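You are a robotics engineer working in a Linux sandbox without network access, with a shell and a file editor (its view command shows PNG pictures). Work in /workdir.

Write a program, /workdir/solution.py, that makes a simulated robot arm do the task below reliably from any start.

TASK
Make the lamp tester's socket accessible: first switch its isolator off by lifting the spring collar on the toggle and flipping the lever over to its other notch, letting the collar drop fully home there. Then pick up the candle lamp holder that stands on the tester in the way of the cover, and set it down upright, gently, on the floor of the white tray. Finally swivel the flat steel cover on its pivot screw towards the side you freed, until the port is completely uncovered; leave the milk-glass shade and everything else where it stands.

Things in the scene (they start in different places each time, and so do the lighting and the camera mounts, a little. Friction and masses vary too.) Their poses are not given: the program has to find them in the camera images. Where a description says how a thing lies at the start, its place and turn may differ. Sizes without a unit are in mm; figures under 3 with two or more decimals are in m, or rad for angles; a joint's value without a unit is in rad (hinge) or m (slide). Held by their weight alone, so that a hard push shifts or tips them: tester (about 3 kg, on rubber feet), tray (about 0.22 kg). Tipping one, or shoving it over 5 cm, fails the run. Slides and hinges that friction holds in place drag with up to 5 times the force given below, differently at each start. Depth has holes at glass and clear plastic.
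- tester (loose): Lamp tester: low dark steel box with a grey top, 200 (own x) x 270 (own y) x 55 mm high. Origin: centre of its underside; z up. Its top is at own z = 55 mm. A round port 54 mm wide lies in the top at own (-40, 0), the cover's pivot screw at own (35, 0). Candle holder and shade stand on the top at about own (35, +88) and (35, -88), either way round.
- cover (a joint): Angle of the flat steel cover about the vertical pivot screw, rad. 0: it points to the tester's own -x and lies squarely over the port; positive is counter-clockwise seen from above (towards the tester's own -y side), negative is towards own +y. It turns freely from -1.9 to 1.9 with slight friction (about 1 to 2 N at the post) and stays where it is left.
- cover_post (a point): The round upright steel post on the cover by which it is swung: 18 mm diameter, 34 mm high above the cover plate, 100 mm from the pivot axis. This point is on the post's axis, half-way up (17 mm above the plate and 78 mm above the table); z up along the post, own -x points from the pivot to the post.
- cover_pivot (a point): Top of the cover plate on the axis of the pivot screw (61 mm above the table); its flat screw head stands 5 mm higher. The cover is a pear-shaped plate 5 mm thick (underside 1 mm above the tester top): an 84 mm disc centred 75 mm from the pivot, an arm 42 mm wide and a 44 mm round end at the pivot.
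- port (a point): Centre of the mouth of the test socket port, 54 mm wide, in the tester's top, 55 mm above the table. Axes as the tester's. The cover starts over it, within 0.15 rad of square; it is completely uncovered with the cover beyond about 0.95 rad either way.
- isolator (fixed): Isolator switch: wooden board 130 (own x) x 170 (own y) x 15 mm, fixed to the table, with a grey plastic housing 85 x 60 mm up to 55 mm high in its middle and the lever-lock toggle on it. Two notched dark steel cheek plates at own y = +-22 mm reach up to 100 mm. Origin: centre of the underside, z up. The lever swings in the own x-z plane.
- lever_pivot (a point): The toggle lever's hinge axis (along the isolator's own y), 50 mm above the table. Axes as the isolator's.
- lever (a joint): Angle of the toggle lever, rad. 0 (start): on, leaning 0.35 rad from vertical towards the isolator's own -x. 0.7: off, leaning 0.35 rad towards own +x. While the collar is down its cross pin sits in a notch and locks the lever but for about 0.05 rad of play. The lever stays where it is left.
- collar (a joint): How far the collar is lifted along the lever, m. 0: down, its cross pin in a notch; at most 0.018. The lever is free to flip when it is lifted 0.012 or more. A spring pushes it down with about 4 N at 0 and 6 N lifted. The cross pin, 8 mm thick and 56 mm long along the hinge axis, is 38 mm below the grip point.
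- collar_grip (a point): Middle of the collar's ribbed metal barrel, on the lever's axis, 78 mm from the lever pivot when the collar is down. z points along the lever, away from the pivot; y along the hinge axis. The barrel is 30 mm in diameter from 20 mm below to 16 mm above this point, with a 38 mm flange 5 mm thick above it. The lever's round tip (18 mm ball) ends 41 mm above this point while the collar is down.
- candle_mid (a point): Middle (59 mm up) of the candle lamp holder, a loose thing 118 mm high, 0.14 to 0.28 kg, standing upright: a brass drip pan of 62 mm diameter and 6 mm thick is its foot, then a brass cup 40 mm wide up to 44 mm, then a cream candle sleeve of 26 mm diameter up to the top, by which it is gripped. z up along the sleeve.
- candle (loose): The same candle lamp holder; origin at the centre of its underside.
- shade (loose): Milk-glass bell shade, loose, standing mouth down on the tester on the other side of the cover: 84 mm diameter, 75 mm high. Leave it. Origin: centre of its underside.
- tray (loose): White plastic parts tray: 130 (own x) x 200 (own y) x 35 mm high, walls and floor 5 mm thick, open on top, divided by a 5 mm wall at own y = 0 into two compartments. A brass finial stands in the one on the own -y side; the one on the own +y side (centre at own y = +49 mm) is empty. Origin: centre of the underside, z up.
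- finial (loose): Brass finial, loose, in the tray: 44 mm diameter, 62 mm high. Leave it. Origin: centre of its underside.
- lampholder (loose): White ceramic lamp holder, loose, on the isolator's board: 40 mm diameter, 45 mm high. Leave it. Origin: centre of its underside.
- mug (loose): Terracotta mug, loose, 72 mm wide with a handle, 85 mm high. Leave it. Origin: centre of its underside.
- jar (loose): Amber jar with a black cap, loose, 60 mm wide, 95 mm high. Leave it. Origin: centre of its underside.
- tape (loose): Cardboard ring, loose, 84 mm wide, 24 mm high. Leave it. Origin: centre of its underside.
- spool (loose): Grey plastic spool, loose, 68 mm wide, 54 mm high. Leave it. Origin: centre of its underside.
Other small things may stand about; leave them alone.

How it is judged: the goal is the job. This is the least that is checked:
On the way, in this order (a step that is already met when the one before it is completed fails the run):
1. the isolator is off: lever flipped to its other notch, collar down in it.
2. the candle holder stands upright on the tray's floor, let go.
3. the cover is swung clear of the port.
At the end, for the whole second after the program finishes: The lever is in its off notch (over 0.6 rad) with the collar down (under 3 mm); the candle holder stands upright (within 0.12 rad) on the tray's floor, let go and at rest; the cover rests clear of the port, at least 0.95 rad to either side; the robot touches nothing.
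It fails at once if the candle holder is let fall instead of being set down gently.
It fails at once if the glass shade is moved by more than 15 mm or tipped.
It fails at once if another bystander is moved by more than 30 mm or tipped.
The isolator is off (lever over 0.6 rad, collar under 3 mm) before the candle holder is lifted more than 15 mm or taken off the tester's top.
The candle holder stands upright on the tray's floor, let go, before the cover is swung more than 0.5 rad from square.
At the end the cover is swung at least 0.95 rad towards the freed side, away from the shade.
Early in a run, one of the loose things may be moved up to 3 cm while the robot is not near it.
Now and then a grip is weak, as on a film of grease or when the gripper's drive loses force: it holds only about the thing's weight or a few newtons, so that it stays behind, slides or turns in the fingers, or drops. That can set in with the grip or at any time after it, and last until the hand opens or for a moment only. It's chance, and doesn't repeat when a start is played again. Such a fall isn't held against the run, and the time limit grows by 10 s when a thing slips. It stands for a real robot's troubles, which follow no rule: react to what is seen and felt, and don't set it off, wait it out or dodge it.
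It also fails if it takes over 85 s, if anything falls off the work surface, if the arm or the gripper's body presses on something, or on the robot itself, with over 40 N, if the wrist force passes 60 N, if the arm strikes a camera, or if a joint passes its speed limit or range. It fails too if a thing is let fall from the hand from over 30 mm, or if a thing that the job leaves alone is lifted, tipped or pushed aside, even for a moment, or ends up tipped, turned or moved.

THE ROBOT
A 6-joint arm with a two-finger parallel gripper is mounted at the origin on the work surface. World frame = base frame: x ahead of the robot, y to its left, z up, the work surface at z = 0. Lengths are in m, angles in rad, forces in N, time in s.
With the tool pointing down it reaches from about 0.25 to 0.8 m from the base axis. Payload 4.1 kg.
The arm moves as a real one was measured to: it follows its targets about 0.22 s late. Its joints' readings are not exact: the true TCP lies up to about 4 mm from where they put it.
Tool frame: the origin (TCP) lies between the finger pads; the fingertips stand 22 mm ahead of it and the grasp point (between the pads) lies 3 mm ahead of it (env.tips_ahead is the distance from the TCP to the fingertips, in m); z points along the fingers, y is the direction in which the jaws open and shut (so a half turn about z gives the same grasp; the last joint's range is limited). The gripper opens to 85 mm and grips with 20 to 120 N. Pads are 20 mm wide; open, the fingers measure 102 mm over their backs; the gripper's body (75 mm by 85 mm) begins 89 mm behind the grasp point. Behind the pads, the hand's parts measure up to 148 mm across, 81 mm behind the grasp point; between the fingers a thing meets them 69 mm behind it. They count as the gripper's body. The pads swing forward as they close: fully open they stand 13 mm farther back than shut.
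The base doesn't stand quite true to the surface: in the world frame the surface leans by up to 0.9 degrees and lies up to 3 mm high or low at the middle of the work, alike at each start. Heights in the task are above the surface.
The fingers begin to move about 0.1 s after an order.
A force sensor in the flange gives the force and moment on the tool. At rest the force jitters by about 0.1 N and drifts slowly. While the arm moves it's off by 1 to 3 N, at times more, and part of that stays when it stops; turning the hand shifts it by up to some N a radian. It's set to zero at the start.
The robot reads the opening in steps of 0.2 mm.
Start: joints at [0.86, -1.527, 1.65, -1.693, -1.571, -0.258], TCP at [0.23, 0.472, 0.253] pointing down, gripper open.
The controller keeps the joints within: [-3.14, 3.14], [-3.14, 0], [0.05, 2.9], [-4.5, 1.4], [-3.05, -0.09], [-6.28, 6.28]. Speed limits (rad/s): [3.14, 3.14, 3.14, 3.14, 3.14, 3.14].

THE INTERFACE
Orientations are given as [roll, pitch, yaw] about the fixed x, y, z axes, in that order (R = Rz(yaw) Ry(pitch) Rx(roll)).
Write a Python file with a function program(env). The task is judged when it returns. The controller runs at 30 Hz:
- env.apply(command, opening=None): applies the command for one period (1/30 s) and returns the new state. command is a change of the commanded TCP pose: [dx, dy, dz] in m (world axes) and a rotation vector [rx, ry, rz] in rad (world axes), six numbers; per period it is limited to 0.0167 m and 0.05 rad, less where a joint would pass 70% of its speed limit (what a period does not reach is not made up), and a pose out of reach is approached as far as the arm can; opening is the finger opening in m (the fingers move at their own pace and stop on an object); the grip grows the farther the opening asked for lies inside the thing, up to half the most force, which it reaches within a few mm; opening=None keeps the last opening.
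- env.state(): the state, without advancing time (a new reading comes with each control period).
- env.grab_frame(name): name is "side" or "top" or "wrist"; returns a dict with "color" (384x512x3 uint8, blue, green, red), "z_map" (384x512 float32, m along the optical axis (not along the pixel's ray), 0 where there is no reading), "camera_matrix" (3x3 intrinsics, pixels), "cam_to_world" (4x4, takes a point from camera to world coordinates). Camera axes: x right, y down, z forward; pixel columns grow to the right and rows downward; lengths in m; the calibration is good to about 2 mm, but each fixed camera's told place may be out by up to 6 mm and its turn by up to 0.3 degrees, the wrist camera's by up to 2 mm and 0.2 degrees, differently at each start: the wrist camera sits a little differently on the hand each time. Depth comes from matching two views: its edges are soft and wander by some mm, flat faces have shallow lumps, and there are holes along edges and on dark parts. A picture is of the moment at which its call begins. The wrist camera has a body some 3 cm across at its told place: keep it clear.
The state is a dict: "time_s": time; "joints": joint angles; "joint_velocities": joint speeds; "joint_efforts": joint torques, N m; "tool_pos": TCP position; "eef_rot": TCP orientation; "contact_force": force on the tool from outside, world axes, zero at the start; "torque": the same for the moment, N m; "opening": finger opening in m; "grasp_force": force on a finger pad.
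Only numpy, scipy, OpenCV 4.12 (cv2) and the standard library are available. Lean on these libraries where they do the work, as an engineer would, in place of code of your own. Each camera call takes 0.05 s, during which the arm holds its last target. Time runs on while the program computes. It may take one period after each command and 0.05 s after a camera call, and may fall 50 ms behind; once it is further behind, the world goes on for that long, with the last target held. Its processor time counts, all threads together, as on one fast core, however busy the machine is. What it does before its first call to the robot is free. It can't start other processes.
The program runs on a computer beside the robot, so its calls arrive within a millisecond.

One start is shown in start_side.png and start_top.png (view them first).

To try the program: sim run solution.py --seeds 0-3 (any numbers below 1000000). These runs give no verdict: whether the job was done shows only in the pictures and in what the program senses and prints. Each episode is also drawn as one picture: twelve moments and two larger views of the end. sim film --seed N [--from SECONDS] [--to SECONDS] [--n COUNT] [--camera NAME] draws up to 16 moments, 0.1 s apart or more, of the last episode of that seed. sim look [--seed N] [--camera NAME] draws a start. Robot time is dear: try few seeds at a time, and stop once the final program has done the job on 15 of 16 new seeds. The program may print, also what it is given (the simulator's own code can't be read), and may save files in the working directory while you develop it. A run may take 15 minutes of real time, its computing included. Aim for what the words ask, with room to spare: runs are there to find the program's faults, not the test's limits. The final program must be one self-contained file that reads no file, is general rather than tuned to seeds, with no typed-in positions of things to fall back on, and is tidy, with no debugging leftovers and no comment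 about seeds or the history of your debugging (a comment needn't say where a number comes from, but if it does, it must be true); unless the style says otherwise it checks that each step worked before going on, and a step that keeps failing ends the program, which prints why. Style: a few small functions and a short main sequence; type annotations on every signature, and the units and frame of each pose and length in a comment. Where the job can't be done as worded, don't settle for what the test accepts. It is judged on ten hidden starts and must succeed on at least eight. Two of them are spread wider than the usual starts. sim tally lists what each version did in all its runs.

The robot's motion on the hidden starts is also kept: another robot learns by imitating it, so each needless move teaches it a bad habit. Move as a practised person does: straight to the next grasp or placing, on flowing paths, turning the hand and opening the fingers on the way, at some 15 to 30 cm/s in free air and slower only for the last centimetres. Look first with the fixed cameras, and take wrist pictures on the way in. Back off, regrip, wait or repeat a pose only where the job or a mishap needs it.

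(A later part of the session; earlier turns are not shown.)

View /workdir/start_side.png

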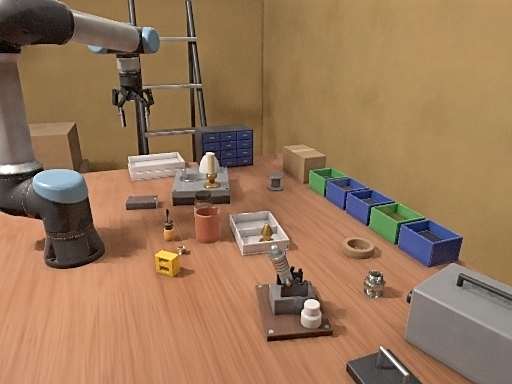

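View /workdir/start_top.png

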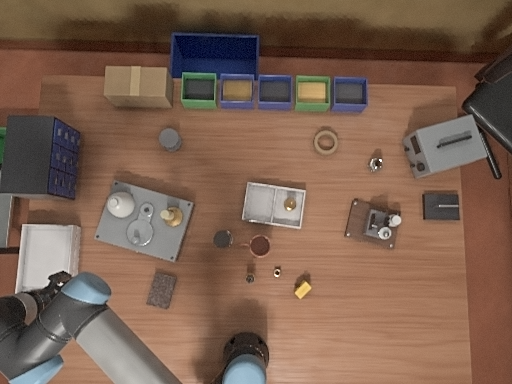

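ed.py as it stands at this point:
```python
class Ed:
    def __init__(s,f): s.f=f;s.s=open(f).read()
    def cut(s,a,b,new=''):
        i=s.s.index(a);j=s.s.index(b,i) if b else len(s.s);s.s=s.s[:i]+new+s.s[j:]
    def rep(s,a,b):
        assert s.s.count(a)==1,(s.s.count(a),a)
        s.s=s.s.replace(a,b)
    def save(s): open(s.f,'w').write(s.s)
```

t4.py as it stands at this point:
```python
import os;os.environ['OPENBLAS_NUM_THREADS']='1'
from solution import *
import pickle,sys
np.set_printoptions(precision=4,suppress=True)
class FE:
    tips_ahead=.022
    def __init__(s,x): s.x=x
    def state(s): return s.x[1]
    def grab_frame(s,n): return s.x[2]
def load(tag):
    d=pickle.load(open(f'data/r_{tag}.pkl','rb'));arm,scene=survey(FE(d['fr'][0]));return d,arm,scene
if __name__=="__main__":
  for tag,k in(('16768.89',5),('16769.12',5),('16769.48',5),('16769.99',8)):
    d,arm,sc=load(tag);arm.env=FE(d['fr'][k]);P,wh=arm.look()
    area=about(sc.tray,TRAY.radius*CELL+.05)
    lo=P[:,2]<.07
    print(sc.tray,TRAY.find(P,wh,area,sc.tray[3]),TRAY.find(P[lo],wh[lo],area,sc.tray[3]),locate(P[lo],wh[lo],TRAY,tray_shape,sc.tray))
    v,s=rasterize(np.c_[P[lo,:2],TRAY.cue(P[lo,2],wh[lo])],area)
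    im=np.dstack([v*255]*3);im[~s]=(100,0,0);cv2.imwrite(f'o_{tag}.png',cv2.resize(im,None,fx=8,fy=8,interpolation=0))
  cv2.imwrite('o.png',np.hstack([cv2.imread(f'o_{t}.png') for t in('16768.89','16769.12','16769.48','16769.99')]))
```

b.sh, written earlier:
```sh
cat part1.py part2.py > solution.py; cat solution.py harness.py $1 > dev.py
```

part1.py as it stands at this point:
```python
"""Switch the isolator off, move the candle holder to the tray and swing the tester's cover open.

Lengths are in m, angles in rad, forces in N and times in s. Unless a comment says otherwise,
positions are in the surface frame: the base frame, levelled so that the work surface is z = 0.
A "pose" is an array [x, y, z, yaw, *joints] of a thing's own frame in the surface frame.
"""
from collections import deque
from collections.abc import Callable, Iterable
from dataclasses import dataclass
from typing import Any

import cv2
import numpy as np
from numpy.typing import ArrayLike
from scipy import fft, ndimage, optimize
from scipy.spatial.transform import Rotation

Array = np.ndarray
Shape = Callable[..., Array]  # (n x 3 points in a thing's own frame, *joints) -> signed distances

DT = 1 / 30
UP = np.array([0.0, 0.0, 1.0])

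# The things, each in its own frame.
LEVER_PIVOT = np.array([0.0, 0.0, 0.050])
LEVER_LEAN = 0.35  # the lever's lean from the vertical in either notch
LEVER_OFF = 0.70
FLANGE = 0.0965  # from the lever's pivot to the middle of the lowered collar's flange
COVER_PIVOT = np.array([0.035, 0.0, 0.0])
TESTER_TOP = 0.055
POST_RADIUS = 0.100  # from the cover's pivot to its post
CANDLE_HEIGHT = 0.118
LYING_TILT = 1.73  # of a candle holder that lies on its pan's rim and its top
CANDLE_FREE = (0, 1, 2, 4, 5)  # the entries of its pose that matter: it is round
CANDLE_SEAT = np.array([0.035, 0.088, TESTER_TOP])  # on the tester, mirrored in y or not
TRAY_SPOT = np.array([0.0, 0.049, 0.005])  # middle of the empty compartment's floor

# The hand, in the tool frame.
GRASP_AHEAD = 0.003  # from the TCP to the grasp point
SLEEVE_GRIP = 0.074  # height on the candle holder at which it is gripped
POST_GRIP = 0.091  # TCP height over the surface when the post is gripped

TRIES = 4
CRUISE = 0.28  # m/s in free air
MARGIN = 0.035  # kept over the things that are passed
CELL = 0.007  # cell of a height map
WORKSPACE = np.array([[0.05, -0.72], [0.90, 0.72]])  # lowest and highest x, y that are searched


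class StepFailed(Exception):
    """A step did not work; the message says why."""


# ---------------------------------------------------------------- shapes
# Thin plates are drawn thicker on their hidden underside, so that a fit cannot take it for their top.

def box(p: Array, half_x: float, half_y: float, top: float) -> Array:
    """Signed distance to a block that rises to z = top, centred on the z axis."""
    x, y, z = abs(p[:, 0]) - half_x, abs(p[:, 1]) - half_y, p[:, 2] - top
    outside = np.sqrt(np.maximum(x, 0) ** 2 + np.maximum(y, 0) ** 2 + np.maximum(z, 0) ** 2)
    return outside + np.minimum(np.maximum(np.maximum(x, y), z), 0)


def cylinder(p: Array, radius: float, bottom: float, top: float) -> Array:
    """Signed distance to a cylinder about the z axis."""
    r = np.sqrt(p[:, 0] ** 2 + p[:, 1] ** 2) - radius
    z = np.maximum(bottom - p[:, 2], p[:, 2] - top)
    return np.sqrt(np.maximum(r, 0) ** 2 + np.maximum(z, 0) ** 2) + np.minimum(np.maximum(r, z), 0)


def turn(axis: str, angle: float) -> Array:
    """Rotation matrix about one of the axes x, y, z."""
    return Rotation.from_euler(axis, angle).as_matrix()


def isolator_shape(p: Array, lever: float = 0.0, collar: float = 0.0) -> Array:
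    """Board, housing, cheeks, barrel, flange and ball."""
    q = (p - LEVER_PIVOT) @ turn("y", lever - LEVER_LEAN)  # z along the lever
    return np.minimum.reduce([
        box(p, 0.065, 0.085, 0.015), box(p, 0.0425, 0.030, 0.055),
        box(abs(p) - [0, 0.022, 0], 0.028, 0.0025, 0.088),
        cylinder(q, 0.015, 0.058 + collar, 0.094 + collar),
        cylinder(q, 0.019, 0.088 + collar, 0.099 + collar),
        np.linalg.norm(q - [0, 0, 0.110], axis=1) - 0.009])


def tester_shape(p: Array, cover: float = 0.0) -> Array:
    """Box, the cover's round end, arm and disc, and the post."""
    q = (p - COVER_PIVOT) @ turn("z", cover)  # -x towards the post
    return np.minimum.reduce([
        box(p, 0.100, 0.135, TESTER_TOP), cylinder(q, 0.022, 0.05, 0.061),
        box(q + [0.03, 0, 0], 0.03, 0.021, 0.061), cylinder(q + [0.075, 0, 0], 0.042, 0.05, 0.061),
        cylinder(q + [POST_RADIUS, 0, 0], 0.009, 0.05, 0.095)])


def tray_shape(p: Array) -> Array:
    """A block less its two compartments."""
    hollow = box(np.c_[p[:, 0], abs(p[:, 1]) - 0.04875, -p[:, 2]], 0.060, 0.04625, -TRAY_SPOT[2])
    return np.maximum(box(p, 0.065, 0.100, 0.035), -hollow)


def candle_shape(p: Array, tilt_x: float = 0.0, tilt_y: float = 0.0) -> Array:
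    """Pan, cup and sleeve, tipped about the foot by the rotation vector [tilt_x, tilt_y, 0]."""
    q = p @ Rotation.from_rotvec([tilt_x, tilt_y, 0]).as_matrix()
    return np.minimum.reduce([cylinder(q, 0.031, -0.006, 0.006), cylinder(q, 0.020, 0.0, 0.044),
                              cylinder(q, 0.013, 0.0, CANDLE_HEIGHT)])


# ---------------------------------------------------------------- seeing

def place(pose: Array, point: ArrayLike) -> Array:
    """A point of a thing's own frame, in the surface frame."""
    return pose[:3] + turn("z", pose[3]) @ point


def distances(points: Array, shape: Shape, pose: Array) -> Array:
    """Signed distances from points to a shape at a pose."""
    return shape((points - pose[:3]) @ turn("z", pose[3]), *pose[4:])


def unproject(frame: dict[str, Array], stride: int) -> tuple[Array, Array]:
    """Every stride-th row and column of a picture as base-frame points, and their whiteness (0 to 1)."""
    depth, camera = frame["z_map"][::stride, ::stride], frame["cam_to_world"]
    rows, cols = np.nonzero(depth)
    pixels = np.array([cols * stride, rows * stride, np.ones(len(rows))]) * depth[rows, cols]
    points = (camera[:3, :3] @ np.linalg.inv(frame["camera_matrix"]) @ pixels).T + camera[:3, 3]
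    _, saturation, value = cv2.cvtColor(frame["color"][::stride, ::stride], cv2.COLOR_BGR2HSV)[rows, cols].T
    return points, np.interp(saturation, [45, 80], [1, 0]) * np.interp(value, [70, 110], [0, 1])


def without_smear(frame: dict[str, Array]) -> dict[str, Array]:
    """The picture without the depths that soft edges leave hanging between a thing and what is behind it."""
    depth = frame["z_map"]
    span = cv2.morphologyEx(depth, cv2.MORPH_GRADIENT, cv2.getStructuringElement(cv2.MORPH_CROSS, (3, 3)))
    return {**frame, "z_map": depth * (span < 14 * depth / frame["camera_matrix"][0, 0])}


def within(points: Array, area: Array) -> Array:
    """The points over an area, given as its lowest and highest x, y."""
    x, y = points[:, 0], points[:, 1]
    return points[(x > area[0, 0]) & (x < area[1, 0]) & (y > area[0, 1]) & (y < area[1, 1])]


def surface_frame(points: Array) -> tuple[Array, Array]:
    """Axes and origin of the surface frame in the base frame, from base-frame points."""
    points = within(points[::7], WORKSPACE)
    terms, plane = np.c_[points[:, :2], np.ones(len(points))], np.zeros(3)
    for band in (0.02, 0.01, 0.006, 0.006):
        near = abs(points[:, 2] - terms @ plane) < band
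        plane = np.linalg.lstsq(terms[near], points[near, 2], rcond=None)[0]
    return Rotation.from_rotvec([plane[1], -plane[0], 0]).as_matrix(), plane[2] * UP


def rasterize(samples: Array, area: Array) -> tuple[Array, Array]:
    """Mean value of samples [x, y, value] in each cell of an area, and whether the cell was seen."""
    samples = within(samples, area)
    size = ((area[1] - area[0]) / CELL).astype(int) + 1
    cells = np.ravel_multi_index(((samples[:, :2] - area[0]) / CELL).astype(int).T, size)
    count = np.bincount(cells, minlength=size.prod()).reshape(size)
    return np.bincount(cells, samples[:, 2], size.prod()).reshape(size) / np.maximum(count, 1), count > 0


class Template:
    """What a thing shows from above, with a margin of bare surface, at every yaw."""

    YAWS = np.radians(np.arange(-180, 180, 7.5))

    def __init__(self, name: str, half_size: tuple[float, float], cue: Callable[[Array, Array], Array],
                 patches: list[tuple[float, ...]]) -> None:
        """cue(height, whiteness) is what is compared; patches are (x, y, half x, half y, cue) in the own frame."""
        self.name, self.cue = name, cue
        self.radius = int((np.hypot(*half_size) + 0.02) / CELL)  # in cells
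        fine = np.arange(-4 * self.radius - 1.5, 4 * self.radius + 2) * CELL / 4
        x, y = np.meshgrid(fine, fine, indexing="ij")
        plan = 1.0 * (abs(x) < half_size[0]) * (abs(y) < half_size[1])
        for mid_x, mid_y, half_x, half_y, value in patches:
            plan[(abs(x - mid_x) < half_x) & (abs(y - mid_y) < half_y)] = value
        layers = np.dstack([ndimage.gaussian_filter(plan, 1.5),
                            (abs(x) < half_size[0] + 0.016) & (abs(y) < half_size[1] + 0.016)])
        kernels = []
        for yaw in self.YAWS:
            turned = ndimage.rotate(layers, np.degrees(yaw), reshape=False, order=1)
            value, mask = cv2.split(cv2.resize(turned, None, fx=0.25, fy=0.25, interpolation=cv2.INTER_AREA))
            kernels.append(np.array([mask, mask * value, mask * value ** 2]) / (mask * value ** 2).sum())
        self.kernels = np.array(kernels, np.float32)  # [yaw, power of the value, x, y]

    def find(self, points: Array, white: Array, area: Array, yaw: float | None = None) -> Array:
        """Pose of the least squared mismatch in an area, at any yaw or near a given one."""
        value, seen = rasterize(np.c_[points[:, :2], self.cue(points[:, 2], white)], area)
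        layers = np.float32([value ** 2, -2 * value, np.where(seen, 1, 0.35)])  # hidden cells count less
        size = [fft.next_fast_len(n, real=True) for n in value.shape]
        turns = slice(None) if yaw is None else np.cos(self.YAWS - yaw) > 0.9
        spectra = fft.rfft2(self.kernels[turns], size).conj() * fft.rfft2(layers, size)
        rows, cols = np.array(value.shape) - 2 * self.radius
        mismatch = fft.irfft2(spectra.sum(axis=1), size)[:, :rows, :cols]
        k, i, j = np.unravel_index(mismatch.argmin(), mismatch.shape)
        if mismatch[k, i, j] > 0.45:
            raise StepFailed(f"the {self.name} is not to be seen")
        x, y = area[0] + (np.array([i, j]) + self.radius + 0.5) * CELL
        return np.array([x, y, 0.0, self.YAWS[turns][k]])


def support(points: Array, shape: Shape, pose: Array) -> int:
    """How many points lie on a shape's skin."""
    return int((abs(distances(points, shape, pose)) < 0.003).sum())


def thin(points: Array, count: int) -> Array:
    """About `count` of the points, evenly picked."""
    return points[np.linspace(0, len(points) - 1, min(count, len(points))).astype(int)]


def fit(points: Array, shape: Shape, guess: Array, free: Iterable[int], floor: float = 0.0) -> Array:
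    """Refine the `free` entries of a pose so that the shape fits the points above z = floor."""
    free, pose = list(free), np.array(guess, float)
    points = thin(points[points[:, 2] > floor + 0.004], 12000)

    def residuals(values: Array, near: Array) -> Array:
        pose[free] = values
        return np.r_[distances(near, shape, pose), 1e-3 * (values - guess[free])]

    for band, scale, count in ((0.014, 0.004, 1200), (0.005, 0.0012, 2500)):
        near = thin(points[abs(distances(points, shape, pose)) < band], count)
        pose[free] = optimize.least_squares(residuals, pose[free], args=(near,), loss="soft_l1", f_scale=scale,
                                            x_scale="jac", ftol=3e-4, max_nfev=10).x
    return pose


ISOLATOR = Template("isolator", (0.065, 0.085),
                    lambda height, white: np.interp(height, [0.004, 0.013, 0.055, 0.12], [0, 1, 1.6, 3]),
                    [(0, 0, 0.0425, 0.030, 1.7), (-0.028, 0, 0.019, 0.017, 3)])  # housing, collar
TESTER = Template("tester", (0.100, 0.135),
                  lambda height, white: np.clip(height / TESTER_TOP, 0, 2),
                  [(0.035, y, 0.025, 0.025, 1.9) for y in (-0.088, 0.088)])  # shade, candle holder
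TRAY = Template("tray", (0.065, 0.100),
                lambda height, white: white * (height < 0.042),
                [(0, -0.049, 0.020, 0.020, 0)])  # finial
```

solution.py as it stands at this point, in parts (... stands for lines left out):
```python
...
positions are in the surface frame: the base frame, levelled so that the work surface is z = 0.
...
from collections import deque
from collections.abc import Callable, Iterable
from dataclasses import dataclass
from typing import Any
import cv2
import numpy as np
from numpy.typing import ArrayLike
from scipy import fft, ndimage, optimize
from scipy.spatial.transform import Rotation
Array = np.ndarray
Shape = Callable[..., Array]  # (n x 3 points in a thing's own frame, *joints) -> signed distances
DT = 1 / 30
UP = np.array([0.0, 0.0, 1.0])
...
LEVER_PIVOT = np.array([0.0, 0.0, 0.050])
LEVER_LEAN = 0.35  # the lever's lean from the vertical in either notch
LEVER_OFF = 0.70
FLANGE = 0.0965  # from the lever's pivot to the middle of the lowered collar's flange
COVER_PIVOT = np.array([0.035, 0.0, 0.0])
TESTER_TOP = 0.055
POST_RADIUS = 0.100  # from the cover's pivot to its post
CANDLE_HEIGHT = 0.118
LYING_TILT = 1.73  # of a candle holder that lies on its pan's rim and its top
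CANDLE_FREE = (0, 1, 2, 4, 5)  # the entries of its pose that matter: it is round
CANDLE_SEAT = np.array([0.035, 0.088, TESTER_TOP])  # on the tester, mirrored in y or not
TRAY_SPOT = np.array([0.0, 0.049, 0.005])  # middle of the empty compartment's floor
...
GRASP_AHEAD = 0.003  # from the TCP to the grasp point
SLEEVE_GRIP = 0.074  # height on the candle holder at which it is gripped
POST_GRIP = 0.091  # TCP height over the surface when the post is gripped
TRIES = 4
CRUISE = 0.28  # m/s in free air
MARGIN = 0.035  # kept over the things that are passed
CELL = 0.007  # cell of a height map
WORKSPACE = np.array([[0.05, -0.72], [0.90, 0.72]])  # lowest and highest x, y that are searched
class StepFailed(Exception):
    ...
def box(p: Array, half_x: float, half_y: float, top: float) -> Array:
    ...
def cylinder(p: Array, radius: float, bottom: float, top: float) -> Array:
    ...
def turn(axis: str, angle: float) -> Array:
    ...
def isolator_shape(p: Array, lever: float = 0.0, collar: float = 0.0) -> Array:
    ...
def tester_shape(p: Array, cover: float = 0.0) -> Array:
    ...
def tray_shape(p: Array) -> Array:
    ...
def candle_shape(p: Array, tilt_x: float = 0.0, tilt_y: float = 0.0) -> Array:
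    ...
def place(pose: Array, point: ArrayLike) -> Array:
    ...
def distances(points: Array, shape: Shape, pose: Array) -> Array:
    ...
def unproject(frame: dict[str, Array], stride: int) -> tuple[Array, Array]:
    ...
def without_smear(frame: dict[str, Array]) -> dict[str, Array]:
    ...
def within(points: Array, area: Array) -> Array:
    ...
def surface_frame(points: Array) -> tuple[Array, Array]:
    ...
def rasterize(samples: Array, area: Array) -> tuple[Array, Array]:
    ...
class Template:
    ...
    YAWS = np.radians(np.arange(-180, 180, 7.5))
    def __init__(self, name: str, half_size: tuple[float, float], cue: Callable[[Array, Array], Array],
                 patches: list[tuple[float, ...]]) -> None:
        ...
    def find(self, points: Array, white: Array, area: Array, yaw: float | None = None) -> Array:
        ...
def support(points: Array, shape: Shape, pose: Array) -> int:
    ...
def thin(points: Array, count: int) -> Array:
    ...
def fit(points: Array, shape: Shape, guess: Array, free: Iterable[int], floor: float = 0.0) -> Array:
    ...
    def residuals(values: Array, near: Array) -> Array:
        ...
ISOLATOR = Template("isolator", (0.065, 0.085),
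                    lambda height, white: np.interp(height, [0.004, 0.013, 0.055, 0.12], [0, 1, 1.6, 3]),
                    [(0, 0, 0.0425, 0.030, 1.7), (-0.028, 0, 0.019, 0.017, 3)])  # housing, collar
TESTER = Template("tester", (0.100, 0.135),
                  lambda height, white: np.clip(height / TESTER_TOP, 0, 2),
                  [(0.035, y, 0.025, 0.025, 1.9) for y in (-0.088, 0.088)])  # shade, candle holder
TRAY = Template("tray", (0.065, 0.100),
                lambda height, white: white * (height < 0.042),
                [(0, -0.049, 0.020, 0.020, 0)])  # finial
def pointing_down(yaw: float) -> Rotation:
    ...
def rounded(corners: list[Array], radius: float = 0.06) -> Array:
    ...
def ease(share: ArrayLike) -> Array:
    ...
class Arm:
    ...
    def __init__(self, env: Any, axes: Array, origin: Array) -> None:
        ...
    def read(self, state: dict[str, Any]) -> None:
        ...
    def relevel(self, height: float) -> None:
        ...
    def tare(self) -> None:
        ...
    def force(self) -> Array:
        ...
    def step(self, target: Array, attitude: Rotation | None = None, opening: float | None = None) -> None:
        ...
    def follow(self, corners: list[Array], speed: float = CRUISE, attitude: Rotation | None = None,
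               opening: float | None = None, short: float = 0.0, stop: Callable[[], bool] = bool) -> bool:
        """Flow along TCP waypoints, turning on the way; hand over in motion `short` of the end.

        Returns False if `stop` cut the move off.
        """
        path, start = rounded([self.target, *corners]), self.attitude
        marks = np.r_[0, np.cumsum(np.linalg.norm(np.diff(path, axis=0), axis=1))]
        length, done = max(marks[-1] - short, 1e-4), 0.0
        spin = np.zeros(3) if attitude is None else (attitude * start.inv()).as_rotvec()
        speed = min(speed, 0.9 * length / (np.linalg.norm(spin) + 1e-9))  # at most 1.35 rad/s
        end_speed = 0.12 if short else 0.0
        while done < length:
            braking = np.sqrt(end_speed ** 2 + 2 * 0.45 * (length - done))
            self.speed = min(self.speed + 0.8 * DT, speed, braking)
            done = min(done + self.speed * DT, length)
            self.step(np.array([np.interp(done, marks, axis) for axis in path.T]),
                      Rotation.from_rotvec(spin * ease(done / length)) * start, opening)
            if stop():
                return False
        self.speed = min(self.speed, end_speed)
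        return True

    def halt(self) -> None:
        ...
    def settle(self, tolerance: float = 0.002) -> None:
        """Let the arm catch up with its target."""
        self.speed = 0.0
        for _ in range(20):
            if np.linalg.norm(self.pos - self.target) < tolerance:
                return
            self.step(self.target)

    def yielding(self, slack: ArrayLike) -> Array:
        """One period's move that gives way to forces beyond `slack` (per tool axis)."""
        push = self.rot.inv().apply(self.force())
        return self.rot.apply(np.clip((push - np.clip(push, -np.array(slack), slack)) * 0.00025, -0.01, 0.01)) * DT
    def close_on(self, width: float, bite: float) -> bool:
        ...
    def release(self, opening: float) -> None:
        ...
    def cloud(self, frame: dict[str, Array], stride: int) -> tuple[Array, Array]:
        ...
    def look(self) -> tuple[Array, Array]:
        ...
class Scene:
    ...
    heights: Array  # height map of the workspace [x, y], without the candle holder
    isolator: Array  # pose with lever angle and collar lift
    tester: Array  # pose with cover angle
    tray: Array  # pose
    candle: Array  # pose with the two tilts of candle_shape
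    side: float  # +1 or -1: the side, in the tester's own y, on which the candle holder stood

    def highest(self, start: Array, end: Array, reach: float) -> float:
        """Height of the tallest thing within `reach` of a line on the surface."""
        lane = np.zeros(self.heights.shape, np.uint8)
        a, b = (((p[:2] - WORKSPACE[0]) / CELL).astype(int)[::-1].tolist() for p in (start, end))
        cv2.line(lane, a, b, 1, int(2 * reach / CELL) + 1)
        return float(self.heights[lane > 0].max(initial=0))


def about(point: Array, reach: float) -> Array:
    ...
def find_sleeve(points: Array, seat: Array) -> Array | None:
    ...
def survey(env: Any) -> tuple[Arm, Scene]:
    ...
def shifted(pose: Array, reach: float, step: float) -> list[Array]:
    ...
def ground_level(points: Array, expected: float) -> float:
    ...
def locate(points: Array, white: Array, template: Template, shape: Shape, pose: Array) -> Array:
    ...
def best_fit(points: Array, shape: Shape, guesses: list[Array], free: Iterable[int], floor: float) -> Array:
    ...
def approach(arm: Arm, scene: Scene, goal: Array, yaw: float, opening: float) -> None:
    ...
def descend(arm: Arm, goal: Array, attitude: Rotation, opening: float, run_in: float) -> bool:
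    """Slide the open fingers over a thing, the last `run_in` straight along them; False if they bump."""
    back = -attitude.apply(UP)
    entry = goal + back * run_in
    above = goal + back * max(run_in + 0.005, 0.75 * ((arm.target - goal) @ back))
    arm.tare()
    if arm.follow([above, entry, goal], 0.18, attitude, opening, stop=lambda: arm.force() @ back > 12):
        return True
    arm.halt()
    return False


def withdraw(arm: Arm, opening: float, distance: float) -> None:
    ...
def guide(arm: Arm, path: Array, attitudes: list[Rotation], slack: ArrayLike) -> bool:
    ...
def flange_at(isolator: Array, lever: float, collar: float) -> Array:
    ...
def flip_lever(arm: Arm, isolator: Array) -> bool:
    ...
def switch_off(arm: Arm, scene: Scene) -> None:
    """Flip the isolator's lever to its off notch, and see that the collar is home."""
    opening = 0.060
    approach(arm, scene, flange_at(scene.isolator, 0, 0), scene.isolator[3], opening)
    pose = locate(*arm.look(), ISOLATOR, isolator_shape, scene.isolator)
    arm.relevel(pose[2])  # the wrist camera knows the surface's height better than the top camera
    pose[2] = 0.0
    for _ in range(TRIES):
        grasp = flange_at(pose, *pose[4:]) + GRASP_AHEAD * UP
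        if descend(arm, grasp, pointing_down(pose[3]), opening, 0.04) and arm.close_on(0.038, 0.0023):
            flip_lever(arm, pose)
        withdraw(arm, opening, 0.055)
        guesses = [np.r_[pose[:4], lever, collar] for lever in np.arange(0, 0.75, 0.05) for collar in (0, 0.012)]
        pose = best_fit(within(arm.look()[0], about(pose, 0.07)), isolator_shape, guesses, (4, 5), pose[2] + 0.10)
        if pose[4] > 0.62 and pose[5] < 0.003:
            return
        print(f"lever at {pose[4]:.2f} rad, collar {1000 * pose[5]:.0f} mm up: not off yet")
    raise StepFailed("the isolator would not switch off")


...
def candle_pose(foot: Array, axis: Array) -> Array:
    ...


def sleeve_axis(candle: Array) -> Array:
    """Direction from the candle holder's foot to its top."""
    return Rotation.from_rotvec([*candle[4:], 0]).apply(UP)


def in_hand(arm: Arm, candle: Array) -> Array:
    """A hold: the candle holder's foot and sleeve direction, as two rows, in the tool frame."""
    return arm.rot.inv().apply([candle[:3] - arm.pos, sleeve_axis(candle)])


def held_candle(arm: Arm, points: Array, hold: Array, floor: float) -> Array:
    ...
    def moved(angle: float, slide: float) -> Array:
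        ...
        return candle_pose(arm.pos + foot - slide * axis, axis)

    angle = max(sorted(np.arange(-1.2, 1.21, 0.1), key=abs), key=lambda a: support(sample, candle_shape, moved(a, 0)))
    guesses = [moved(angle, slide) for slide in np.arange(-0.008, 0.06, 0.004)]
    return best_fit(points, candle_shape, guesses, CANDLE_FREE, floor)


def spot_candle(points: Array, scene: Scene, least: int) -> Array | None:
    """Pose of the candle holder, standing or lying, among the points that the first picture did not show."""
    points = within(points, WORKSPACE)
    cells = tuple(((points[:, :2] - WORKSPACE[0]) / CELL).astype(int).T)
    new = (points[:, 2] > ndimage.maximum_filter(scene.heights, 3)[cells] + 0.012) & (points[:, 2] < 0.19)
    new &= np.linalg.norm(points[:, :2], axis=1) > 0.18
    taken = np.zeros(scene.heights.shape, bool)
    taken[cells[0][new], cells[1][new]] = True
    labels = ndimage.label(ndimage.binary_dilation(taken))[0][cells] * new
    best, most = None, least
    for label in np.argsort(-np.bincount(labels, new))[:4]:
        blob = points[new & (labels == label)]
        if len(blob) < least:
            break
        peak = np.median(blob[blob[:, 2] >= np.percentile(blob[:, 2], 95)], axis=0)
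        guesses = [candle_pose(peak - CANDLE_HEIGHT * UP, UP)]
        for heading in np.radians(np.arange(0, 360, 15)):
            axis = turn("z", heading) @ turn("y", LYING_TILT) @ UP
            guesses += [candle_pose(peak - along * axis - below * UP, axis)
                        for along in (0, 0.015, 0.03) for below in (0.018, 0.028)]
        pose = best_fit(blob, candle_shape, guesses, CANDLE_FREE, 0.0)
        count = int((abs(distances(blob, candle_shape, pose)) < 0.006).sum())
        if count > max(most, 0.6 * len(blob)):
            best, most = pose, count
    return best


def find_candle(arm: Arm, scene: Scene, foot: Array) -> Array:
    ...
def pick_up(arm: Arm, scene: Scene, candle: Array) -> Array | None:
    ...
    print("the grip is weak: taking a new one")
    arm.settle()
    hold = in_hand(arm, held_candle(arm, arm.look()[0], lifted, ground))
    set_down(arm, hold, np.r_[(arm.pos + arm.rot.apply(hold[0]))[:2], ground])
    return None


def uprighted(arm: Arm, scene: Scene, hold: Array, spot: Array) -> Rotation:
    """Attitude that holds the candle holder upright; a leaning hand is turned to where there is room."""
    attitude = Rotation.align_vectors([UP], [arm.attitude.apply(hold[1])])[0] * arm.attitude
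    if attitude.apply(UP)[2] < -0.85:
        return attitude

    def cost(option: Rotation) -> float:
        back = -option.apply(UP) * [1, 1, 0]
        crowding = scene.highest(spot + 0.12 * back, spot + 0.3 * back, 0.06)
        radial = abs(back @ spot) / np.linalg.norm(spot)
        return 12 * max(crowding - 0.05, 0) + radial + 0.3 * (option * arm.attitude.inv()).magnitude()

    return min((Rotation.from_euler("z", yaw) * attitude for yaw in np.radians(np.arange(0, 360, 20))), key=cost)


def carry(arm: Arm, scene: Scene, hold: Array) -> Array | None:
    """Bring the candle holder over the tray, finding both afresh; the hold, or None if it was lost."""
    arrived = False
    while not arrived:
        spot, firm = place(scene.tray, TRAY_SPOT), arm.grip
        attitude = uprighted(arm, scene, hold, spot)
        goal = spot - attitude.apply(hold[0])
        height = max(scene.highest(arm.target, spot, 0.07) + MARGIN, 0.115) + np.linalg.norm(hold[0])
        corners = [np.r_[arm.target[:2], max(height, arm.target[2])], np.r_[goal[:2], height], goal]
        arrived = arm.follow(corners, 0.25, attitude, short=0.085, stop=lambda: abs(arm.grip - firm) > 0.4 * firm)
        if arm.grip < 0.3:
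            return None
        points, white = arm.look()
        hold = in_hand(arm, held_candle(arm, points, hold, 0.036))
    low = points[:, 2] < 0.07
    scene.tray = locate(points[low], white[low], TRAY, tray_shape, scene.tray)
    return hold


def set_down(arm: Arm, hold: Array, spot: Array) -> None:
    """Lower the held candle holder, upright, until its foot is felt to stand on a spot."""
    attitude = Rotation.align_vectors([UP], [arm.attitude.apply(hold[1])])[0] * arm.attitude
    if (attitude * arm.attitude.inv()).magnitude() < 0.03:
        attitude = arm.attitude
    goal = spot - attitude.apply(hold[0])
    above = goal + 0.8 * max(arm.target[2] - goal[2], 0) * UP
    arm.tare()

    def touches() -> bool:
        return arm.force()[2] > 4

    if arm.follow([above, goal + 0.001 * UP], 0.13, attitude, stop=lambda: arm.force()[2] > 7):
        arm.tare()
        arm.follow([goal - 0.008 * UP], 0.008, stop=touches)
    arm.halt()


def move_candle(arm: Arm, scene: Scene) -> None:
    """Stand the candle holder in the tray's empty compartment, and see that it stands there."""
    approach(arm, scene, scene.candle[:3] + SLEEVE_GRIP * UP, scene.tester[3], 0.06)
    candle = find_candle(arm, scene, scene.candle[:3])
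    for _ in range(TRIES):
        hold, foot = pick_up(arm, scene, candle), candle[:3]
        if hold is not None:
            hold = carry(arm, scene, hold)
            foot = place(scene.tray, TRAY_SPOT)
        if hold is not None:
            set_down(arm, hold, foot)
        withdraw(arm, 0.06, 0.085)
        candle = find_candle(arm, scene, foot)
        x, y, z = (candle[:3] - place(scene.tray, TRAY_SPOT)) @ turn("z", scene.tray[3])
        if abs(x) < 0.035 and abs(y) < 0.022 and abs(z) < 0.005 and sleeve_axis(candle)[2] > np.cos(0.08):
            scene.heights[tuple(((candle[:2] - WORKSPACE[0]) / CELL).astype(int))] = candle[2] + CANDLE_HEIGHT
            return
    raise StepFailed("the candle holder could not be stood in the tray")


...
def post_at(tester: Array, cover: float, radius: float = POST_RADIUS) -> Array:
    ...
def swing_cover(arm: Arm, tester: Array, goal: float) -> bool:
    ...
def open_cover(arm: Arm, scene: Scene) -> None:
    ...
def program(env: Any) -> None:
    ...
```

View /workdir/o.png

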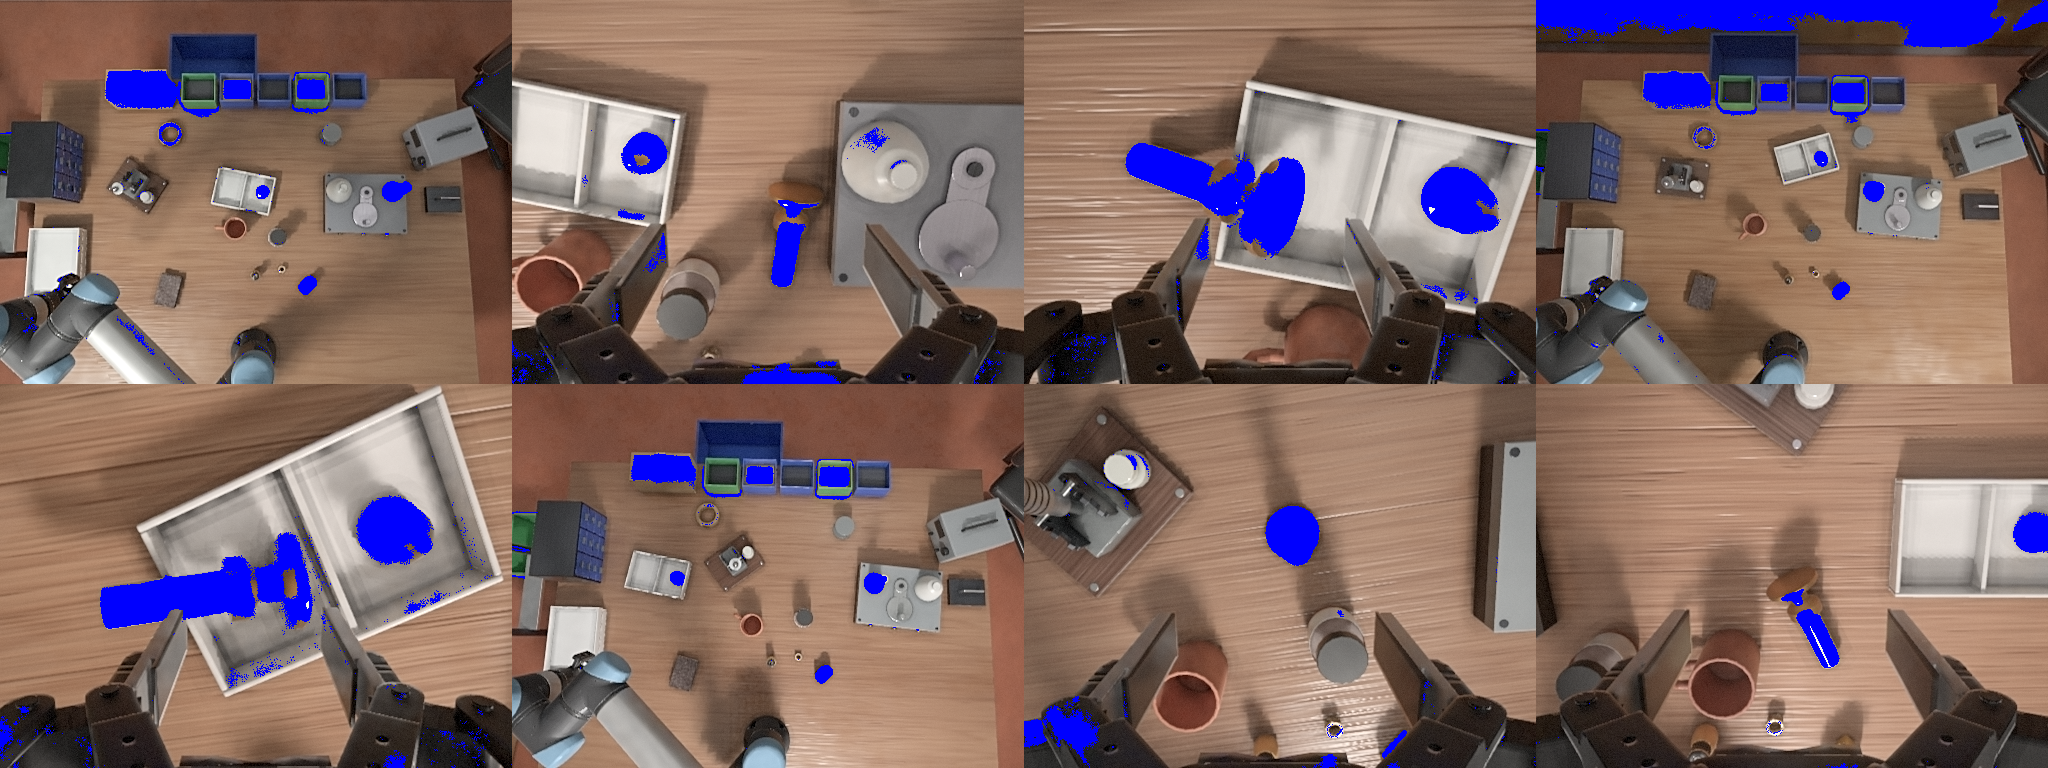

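```bash
cd /workdir; python3 - <<'E'
from ed import Ed
e=Ed('part1.py')
e.rep("as base-frame points, and their whiteness (0 to 1).","as base-frame points, and their HSV colours.")
e.cut("    _, saturation, value = cv2","def without_smear",'''    return points, cv2.cvtColor(frame["color"][::stride, ::stride], cv2.COLOR_BGR2HSV)[rows, cols]


def whiteness(hsv: Array) -> Array:
    """How pale each colour is, from 0 to 1."""
    return np.interp(hsv[:, 1], [45, 80], [1, 0]) * np.interp(hsv[:, 2], [70, 110], [0, 1])


''')
e.rep("cue(height, whiteness)","cue(height, colour)")
e.rep("lambda height, white: white * (height","lambda height, hsv: whiteness(hsv) * (height")
e.rep('''cylinder(q, 0.020, 0.0, 0.044),
                              cylinder(q, 0.013''','''cylinder(q, 0.020, 0.028, 0.044),
                              cylinder(q, 0.013''')
import re
e.s=re.sub(r'\bwhite\b','hsv',e.s)
e.save()
e=Ed('part2.py')
e.s=re.sub(r'\bwhite\b','hsv',e.s).replace("their whiteness","their colours")
e.rep('''                return
            self.step(self.target)

    def yielding''','''                return
            self.step(self.target)
        if np.linalg.norm(self.pos - self.target) > 0.005:  # the controller has not taken the whole command
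            self.target, self.attitude = self.pos, self.rot

    def yielding''')
e.rep("0.9 * length / (np.linalg.norm(spin) + 1e-9))  # at most 1.35 rad/s","0.8 * length / (np.linalg.norm(spin) + 1e-9))  # at most 1.2 rad/s")
e.rep('''    def highest(''','''    def mark(self, top: Array) -> None:
        """Note in the height map that something now reaches up to a point."""
        cell = ((top[:2] - WORKSPACE[0]) / CELL).astype(int)
        patch = self.heights[max(cell[0] - 2, 0):cell[0] + 3, max(cell[1] - 2, 0):cell[1] + 3]
        patch[:] = np.maximum(patch, top[2])

    def highest(''')
e.rep('''pose[5] < 0.003:
            return''','''pose[5] < 0.003:
            scene.mark(flange_at(pose, pose[4], 0.023))  # the lever's tip
            return''')
e.rep("            scene.heights[tuple(((candle[:2] - WORKSPACE[0]) / CELL).astype(int))] = candle[2] + CANDLE_HEIGHT\n","            scene.mark(candle[:3] + CANDLE_HEIGHT * UP)\n")
e.cut("def spot_candle","def uprighted",'''def spot_candle(points: Array, hsv: Array, scene: Scene, least: int) -> Array | None:
    """Pose of the candle holder, however it lies, among what the first picture did not show.

    At least `least` cream points must lie on its sleeve.
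    """
    seen = within(np.c_[points, (hsv[:, 0] >= 16) & (hsv[:, 0] <= 38) & (hsv[:, 1] > 25)], WORKSPACE)
    points, yellow = seen[:, :3], seen[:, 3] > 0
    cells = tuple(((points[:, :2] - WORKSPACE[0]) / CELL).astype(int).T)
    new = (points[:, 2] > ndimage.maximum_filter(scene.heights, 3)[cells] + 0.012) & (points[:, 2] < 0.19)
    taken = np.zeros(scene.heights.shape, bool)
    taken[cells[0][new], cells[1][new]] = True
    labels = ndimage.label(ndimage.binary_dilation(taken))[0][cells]
    yellows = np.bincount(labels, new & yellow)
    for label in np.argsort(-yellows)[:3]:
        if yellows[label] < least:
            break
        blob = points[new & (labels == label)]
        peak = np.median(blob[blob[:, 2] >= np.percentile(blob[:, 2], 95)], axis=0)
        guesses = [candle_pose(peak - CANDLE_HEIGHT * UP, UP)]
        for heading in np.radians(np.arange(0, 360, 15)):
            lying, propped = (turn("z", heading) @ turn("y", tilt) @ UP for tilt in (LYING_TILT, 1.25))
            guesses += [candle_pose(peak - along * lying - 0.025 * UP, lying) for along in (0, 0.015, 0.03)]
            guesses += [candle_pose(peak - along * propped - 0.012 * UP, propped) for along in (0.03, 0.09, 0.11)]
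        pose = best_fit(blob, candle_shape, guesses, CANDLE_FREE, 0.0)
        pose = fit(points[yellow | new], candle_shape, pose, CANDLE_FREE, 0.008)
        sleeve = yellow & ((points - pose[:3]) @ sleeve_axis(pose) > 0.06)
        fits = np.mean(abs(distances(blob, candle_shape, pose)) < 0.007) > 0.6
        if fits and support(points[sleeve], candle_shape, pose) >= least:
            return pose
    return None


def look_from_above(arm: Arm, scene: Scene, point: Array) -> tuple[Array, Array]:
    """A wrist picture from high over a point."""
    arm.follow([np.r_[arm.target[:2], 0.30], np.r_[point[:2], 0.30]], CRUISE, pointing_down(scene.tester[3]), 0.085)
    arm.settle(0.004)
    return arm.look()


def find_fallen(arm: Arm, scene: Scene) -> Array:
    """Pose of the candle holder after a fall: from the wrist camera, else first from the top camera."""
    print("the candle holder has fallen: looking for it")
    pose = spot_candle(*look_from_above(arm, scene, arm.target), scene, 40)
    if pose is None:
        aside = turn("z", -np.copysign(0.9, arm.target[1])) @ (arm.target * [1, 1, 0])
        look_from_above(arm, scene, 0.35 * aside / np.linalg.norm(aside))
        points, hsv = arm.cloud(arm.env.grab_frame("top"), 1)
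        pose = spot_candle(points - ground_level(points, 0.0) * UP, hsv, scene, 15)
    elif stands(pose):
        return pose
    if pose is not None:  # a leaning hand cannot see the tray, so it is found now; meanwhile the rolling ends
        scene.tray = locate(*look_from_above(arm, scene, scene.tray), TRAY, tray_shape, scene.tray)
        pose = spot_candle(*look_from_above(arm, scene, pose[:3] + 0.05 * sleeve_axis(pose)), scene, 40)
    if pose is None:
        raise StepFailed("the fallen candle holder is not to be seen")
    return pose


def find_candle(arm: Arm, scene: Scene, foot: Array) -> Array:
    """Pose of the candle holder, which is expected to stand within 4 cm of `foot`."""
    near = within(arm.look()[0], about(foot, 0.075))
    foot = np.r_[foot[:2], ground_level(within(near, about(foot, 0.045)), foot[2])]
    pose = best_fit(near, candle_shape, shifted(candle_pose(foot, UP), 0.04, 0.008), CANDLE_FREE, foot[2] + 0.008)
    if stands(pose) and support(near[near[:, 2] > foot[2] + 0.08], candle_shape, pose) > 60:
        return pose
    return find_fallen(arm, scene)


def pick_up(arm: Arm, scene: Scene, candle: Array) -> Array | None:
    """Grip the sleeve and lift; the hold, or None if the candle holder was left or put back."""
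    axis, attitude, bite = sleeve_axis(candle), pointing_down(scene.tester[3]), 0.0012
    grasp, ground = candle[:3] + axis * SLEEVE_GRIP, candle[2] - 0.031 * np.hypot(*axis[:2])
    if not stands(candle):  # lean towards its top, so that the hand need not go flat to stand it up
        attitude = pointing_down(np.arctan2(axis[1], axis[0])) * Rotation.from_euler("y", -0.38 * np.arccos(axis[2]))
        grasp, bite = grasp + 0.012 * axis + 0.007 * UP, 0.0025
        arm.follow([grasp - attitude.apply(UP) * 0.14], 0.12, attitude, 0.05)
        arm.settle()
    grasp = grasp - attitude.apply(UP) * GRASP_AHEAD
    if not (descend(arm, grasp, attitude, 0.06 if stands(candle) else 0.05, 0.07) and arm.close_on(0.026, bite)):
        return None
    hold, firm = in_hand(arm, candle), arm.grip
    arm.follow([arm.target + 0.06 * UP], short=0.01)
    lifted = in_hand(arm, held_candle(arm, arm.look()[0], hold, ground))
    if not stands(candle) or (arm.grip > 0.5 * firm and (hold[0] - lifted[0]) @ hold[1] < 0.006):
        return lifted
    print("the grip is weak: taking a new one")
    arm.settle()
    hold = in_hand(arm, held_candle(arm, arm.look()[0], lifted, ground))
    foot = arm.pos + arm.rot.apply(hold[0])
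    if foot[2] > ground + 0.0015:
        set_down(arm, hold, np.r_[foot[:2], ground])
    return None


''')
e.rep('''def in_hand(''','''def stands(candle: Array) -> bool:
    """Whether the candle holder is upright."""
    return bool(sleeve_axis(candle)[2] > np.cos(0.08))


def leans(attitude: Rotation) -> bool:
    """Whether the hand is far from pointing down."""
    return bool(attitude.apply(UP)[2] > -0.9)


def in_hand(''')
e.rep("    if attitude.apply(UP)[2] < -0.85:","    if not leans(attitude):")
e.rep("abs(z) < 0.005 and sleeve_axis(candle)[2] > np.cos(0.08)","abs(z) < 0.006 and stands(candle)")
e.rep('''        if arm.grip < 0.3:
            return None
''','''        if arrived and leans(attitude):
            arm.settle()
        if arm.grip < 0.3:
            return None
''')
e.rep('''    low = points[:, 2] < 0.07
    scene.tray = locate(points[low], hsv[low], TRAY, tray_shape, scene.tray)
''','''    if not leans(attitude):
        low = points[:, 2] < 0.07
        scene.tray = locate(points[low], hsv[low], TRAY, tray_shape, scene.tray)
''')
e.rep("attitude, short=0.085,","attitude, short=0.07 if leans(attitude) else 0.085,\n                            ")
e.rep("stop=lambda: arm.force()[2] > 7)","stop=lambda: arm.force()[2] > 7 or arm.grip < 0.3)")
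e.rep('''    def touches() -> bool:
        return arm.force()[2] > 4

''','');e.rep("arm.tare()\n\n    if arm.follow","arm.tare()\n    if arm.follow");e.rep("stop=touches","stop=lambda: arm.force()[2] > 4")
e.save()
E
sh b.sh; cat > t8.py <<'E'
from t4 import *
for t,ks in(('17320.31',(6,10,11)),('17320.03',(6,10,14)),('17320.41',(5,6,10)),('17320.18',(6,))):
    d,arm,sc=load(t)
    arm.env=FE(d['fr'][1]);arm.relevel(ground_level(arm.look()[0],0))
    for k in ks:
        arm.env=FE(d['fr'][k]);print(t,k,spot_candle(*arm.look(),sc,40))
E
python3 t8.py
```

```text
17320.31 6 [ 0.492  -0.2049  0.029   0.     -0.2431 -1.703 ]
17320.31 10 [ 0.5485  0.0978  0.0671  0.     -2.0398  0.4145]
17320.31 11 [ 0.4688 -0.0782 -0.001   0.     -0.6886  0.8792]
17320.03 6 [ 0.6501 -0.041   0.0339  0.     -1.3863  0.0461]
17320.03 10 [ 0.6514 -0.0318  0.034   0.     -1.3615  0.0583]
Traceback (most recent call last):
  File "/workdir/t8.py", line 6, in <module>
    arm.env=FE(d['fr'][k]);print(t,k,spot_candle(*arm.look(),sc,40))
               ~~~~~~~^^^
IndexError: list index out of range
```

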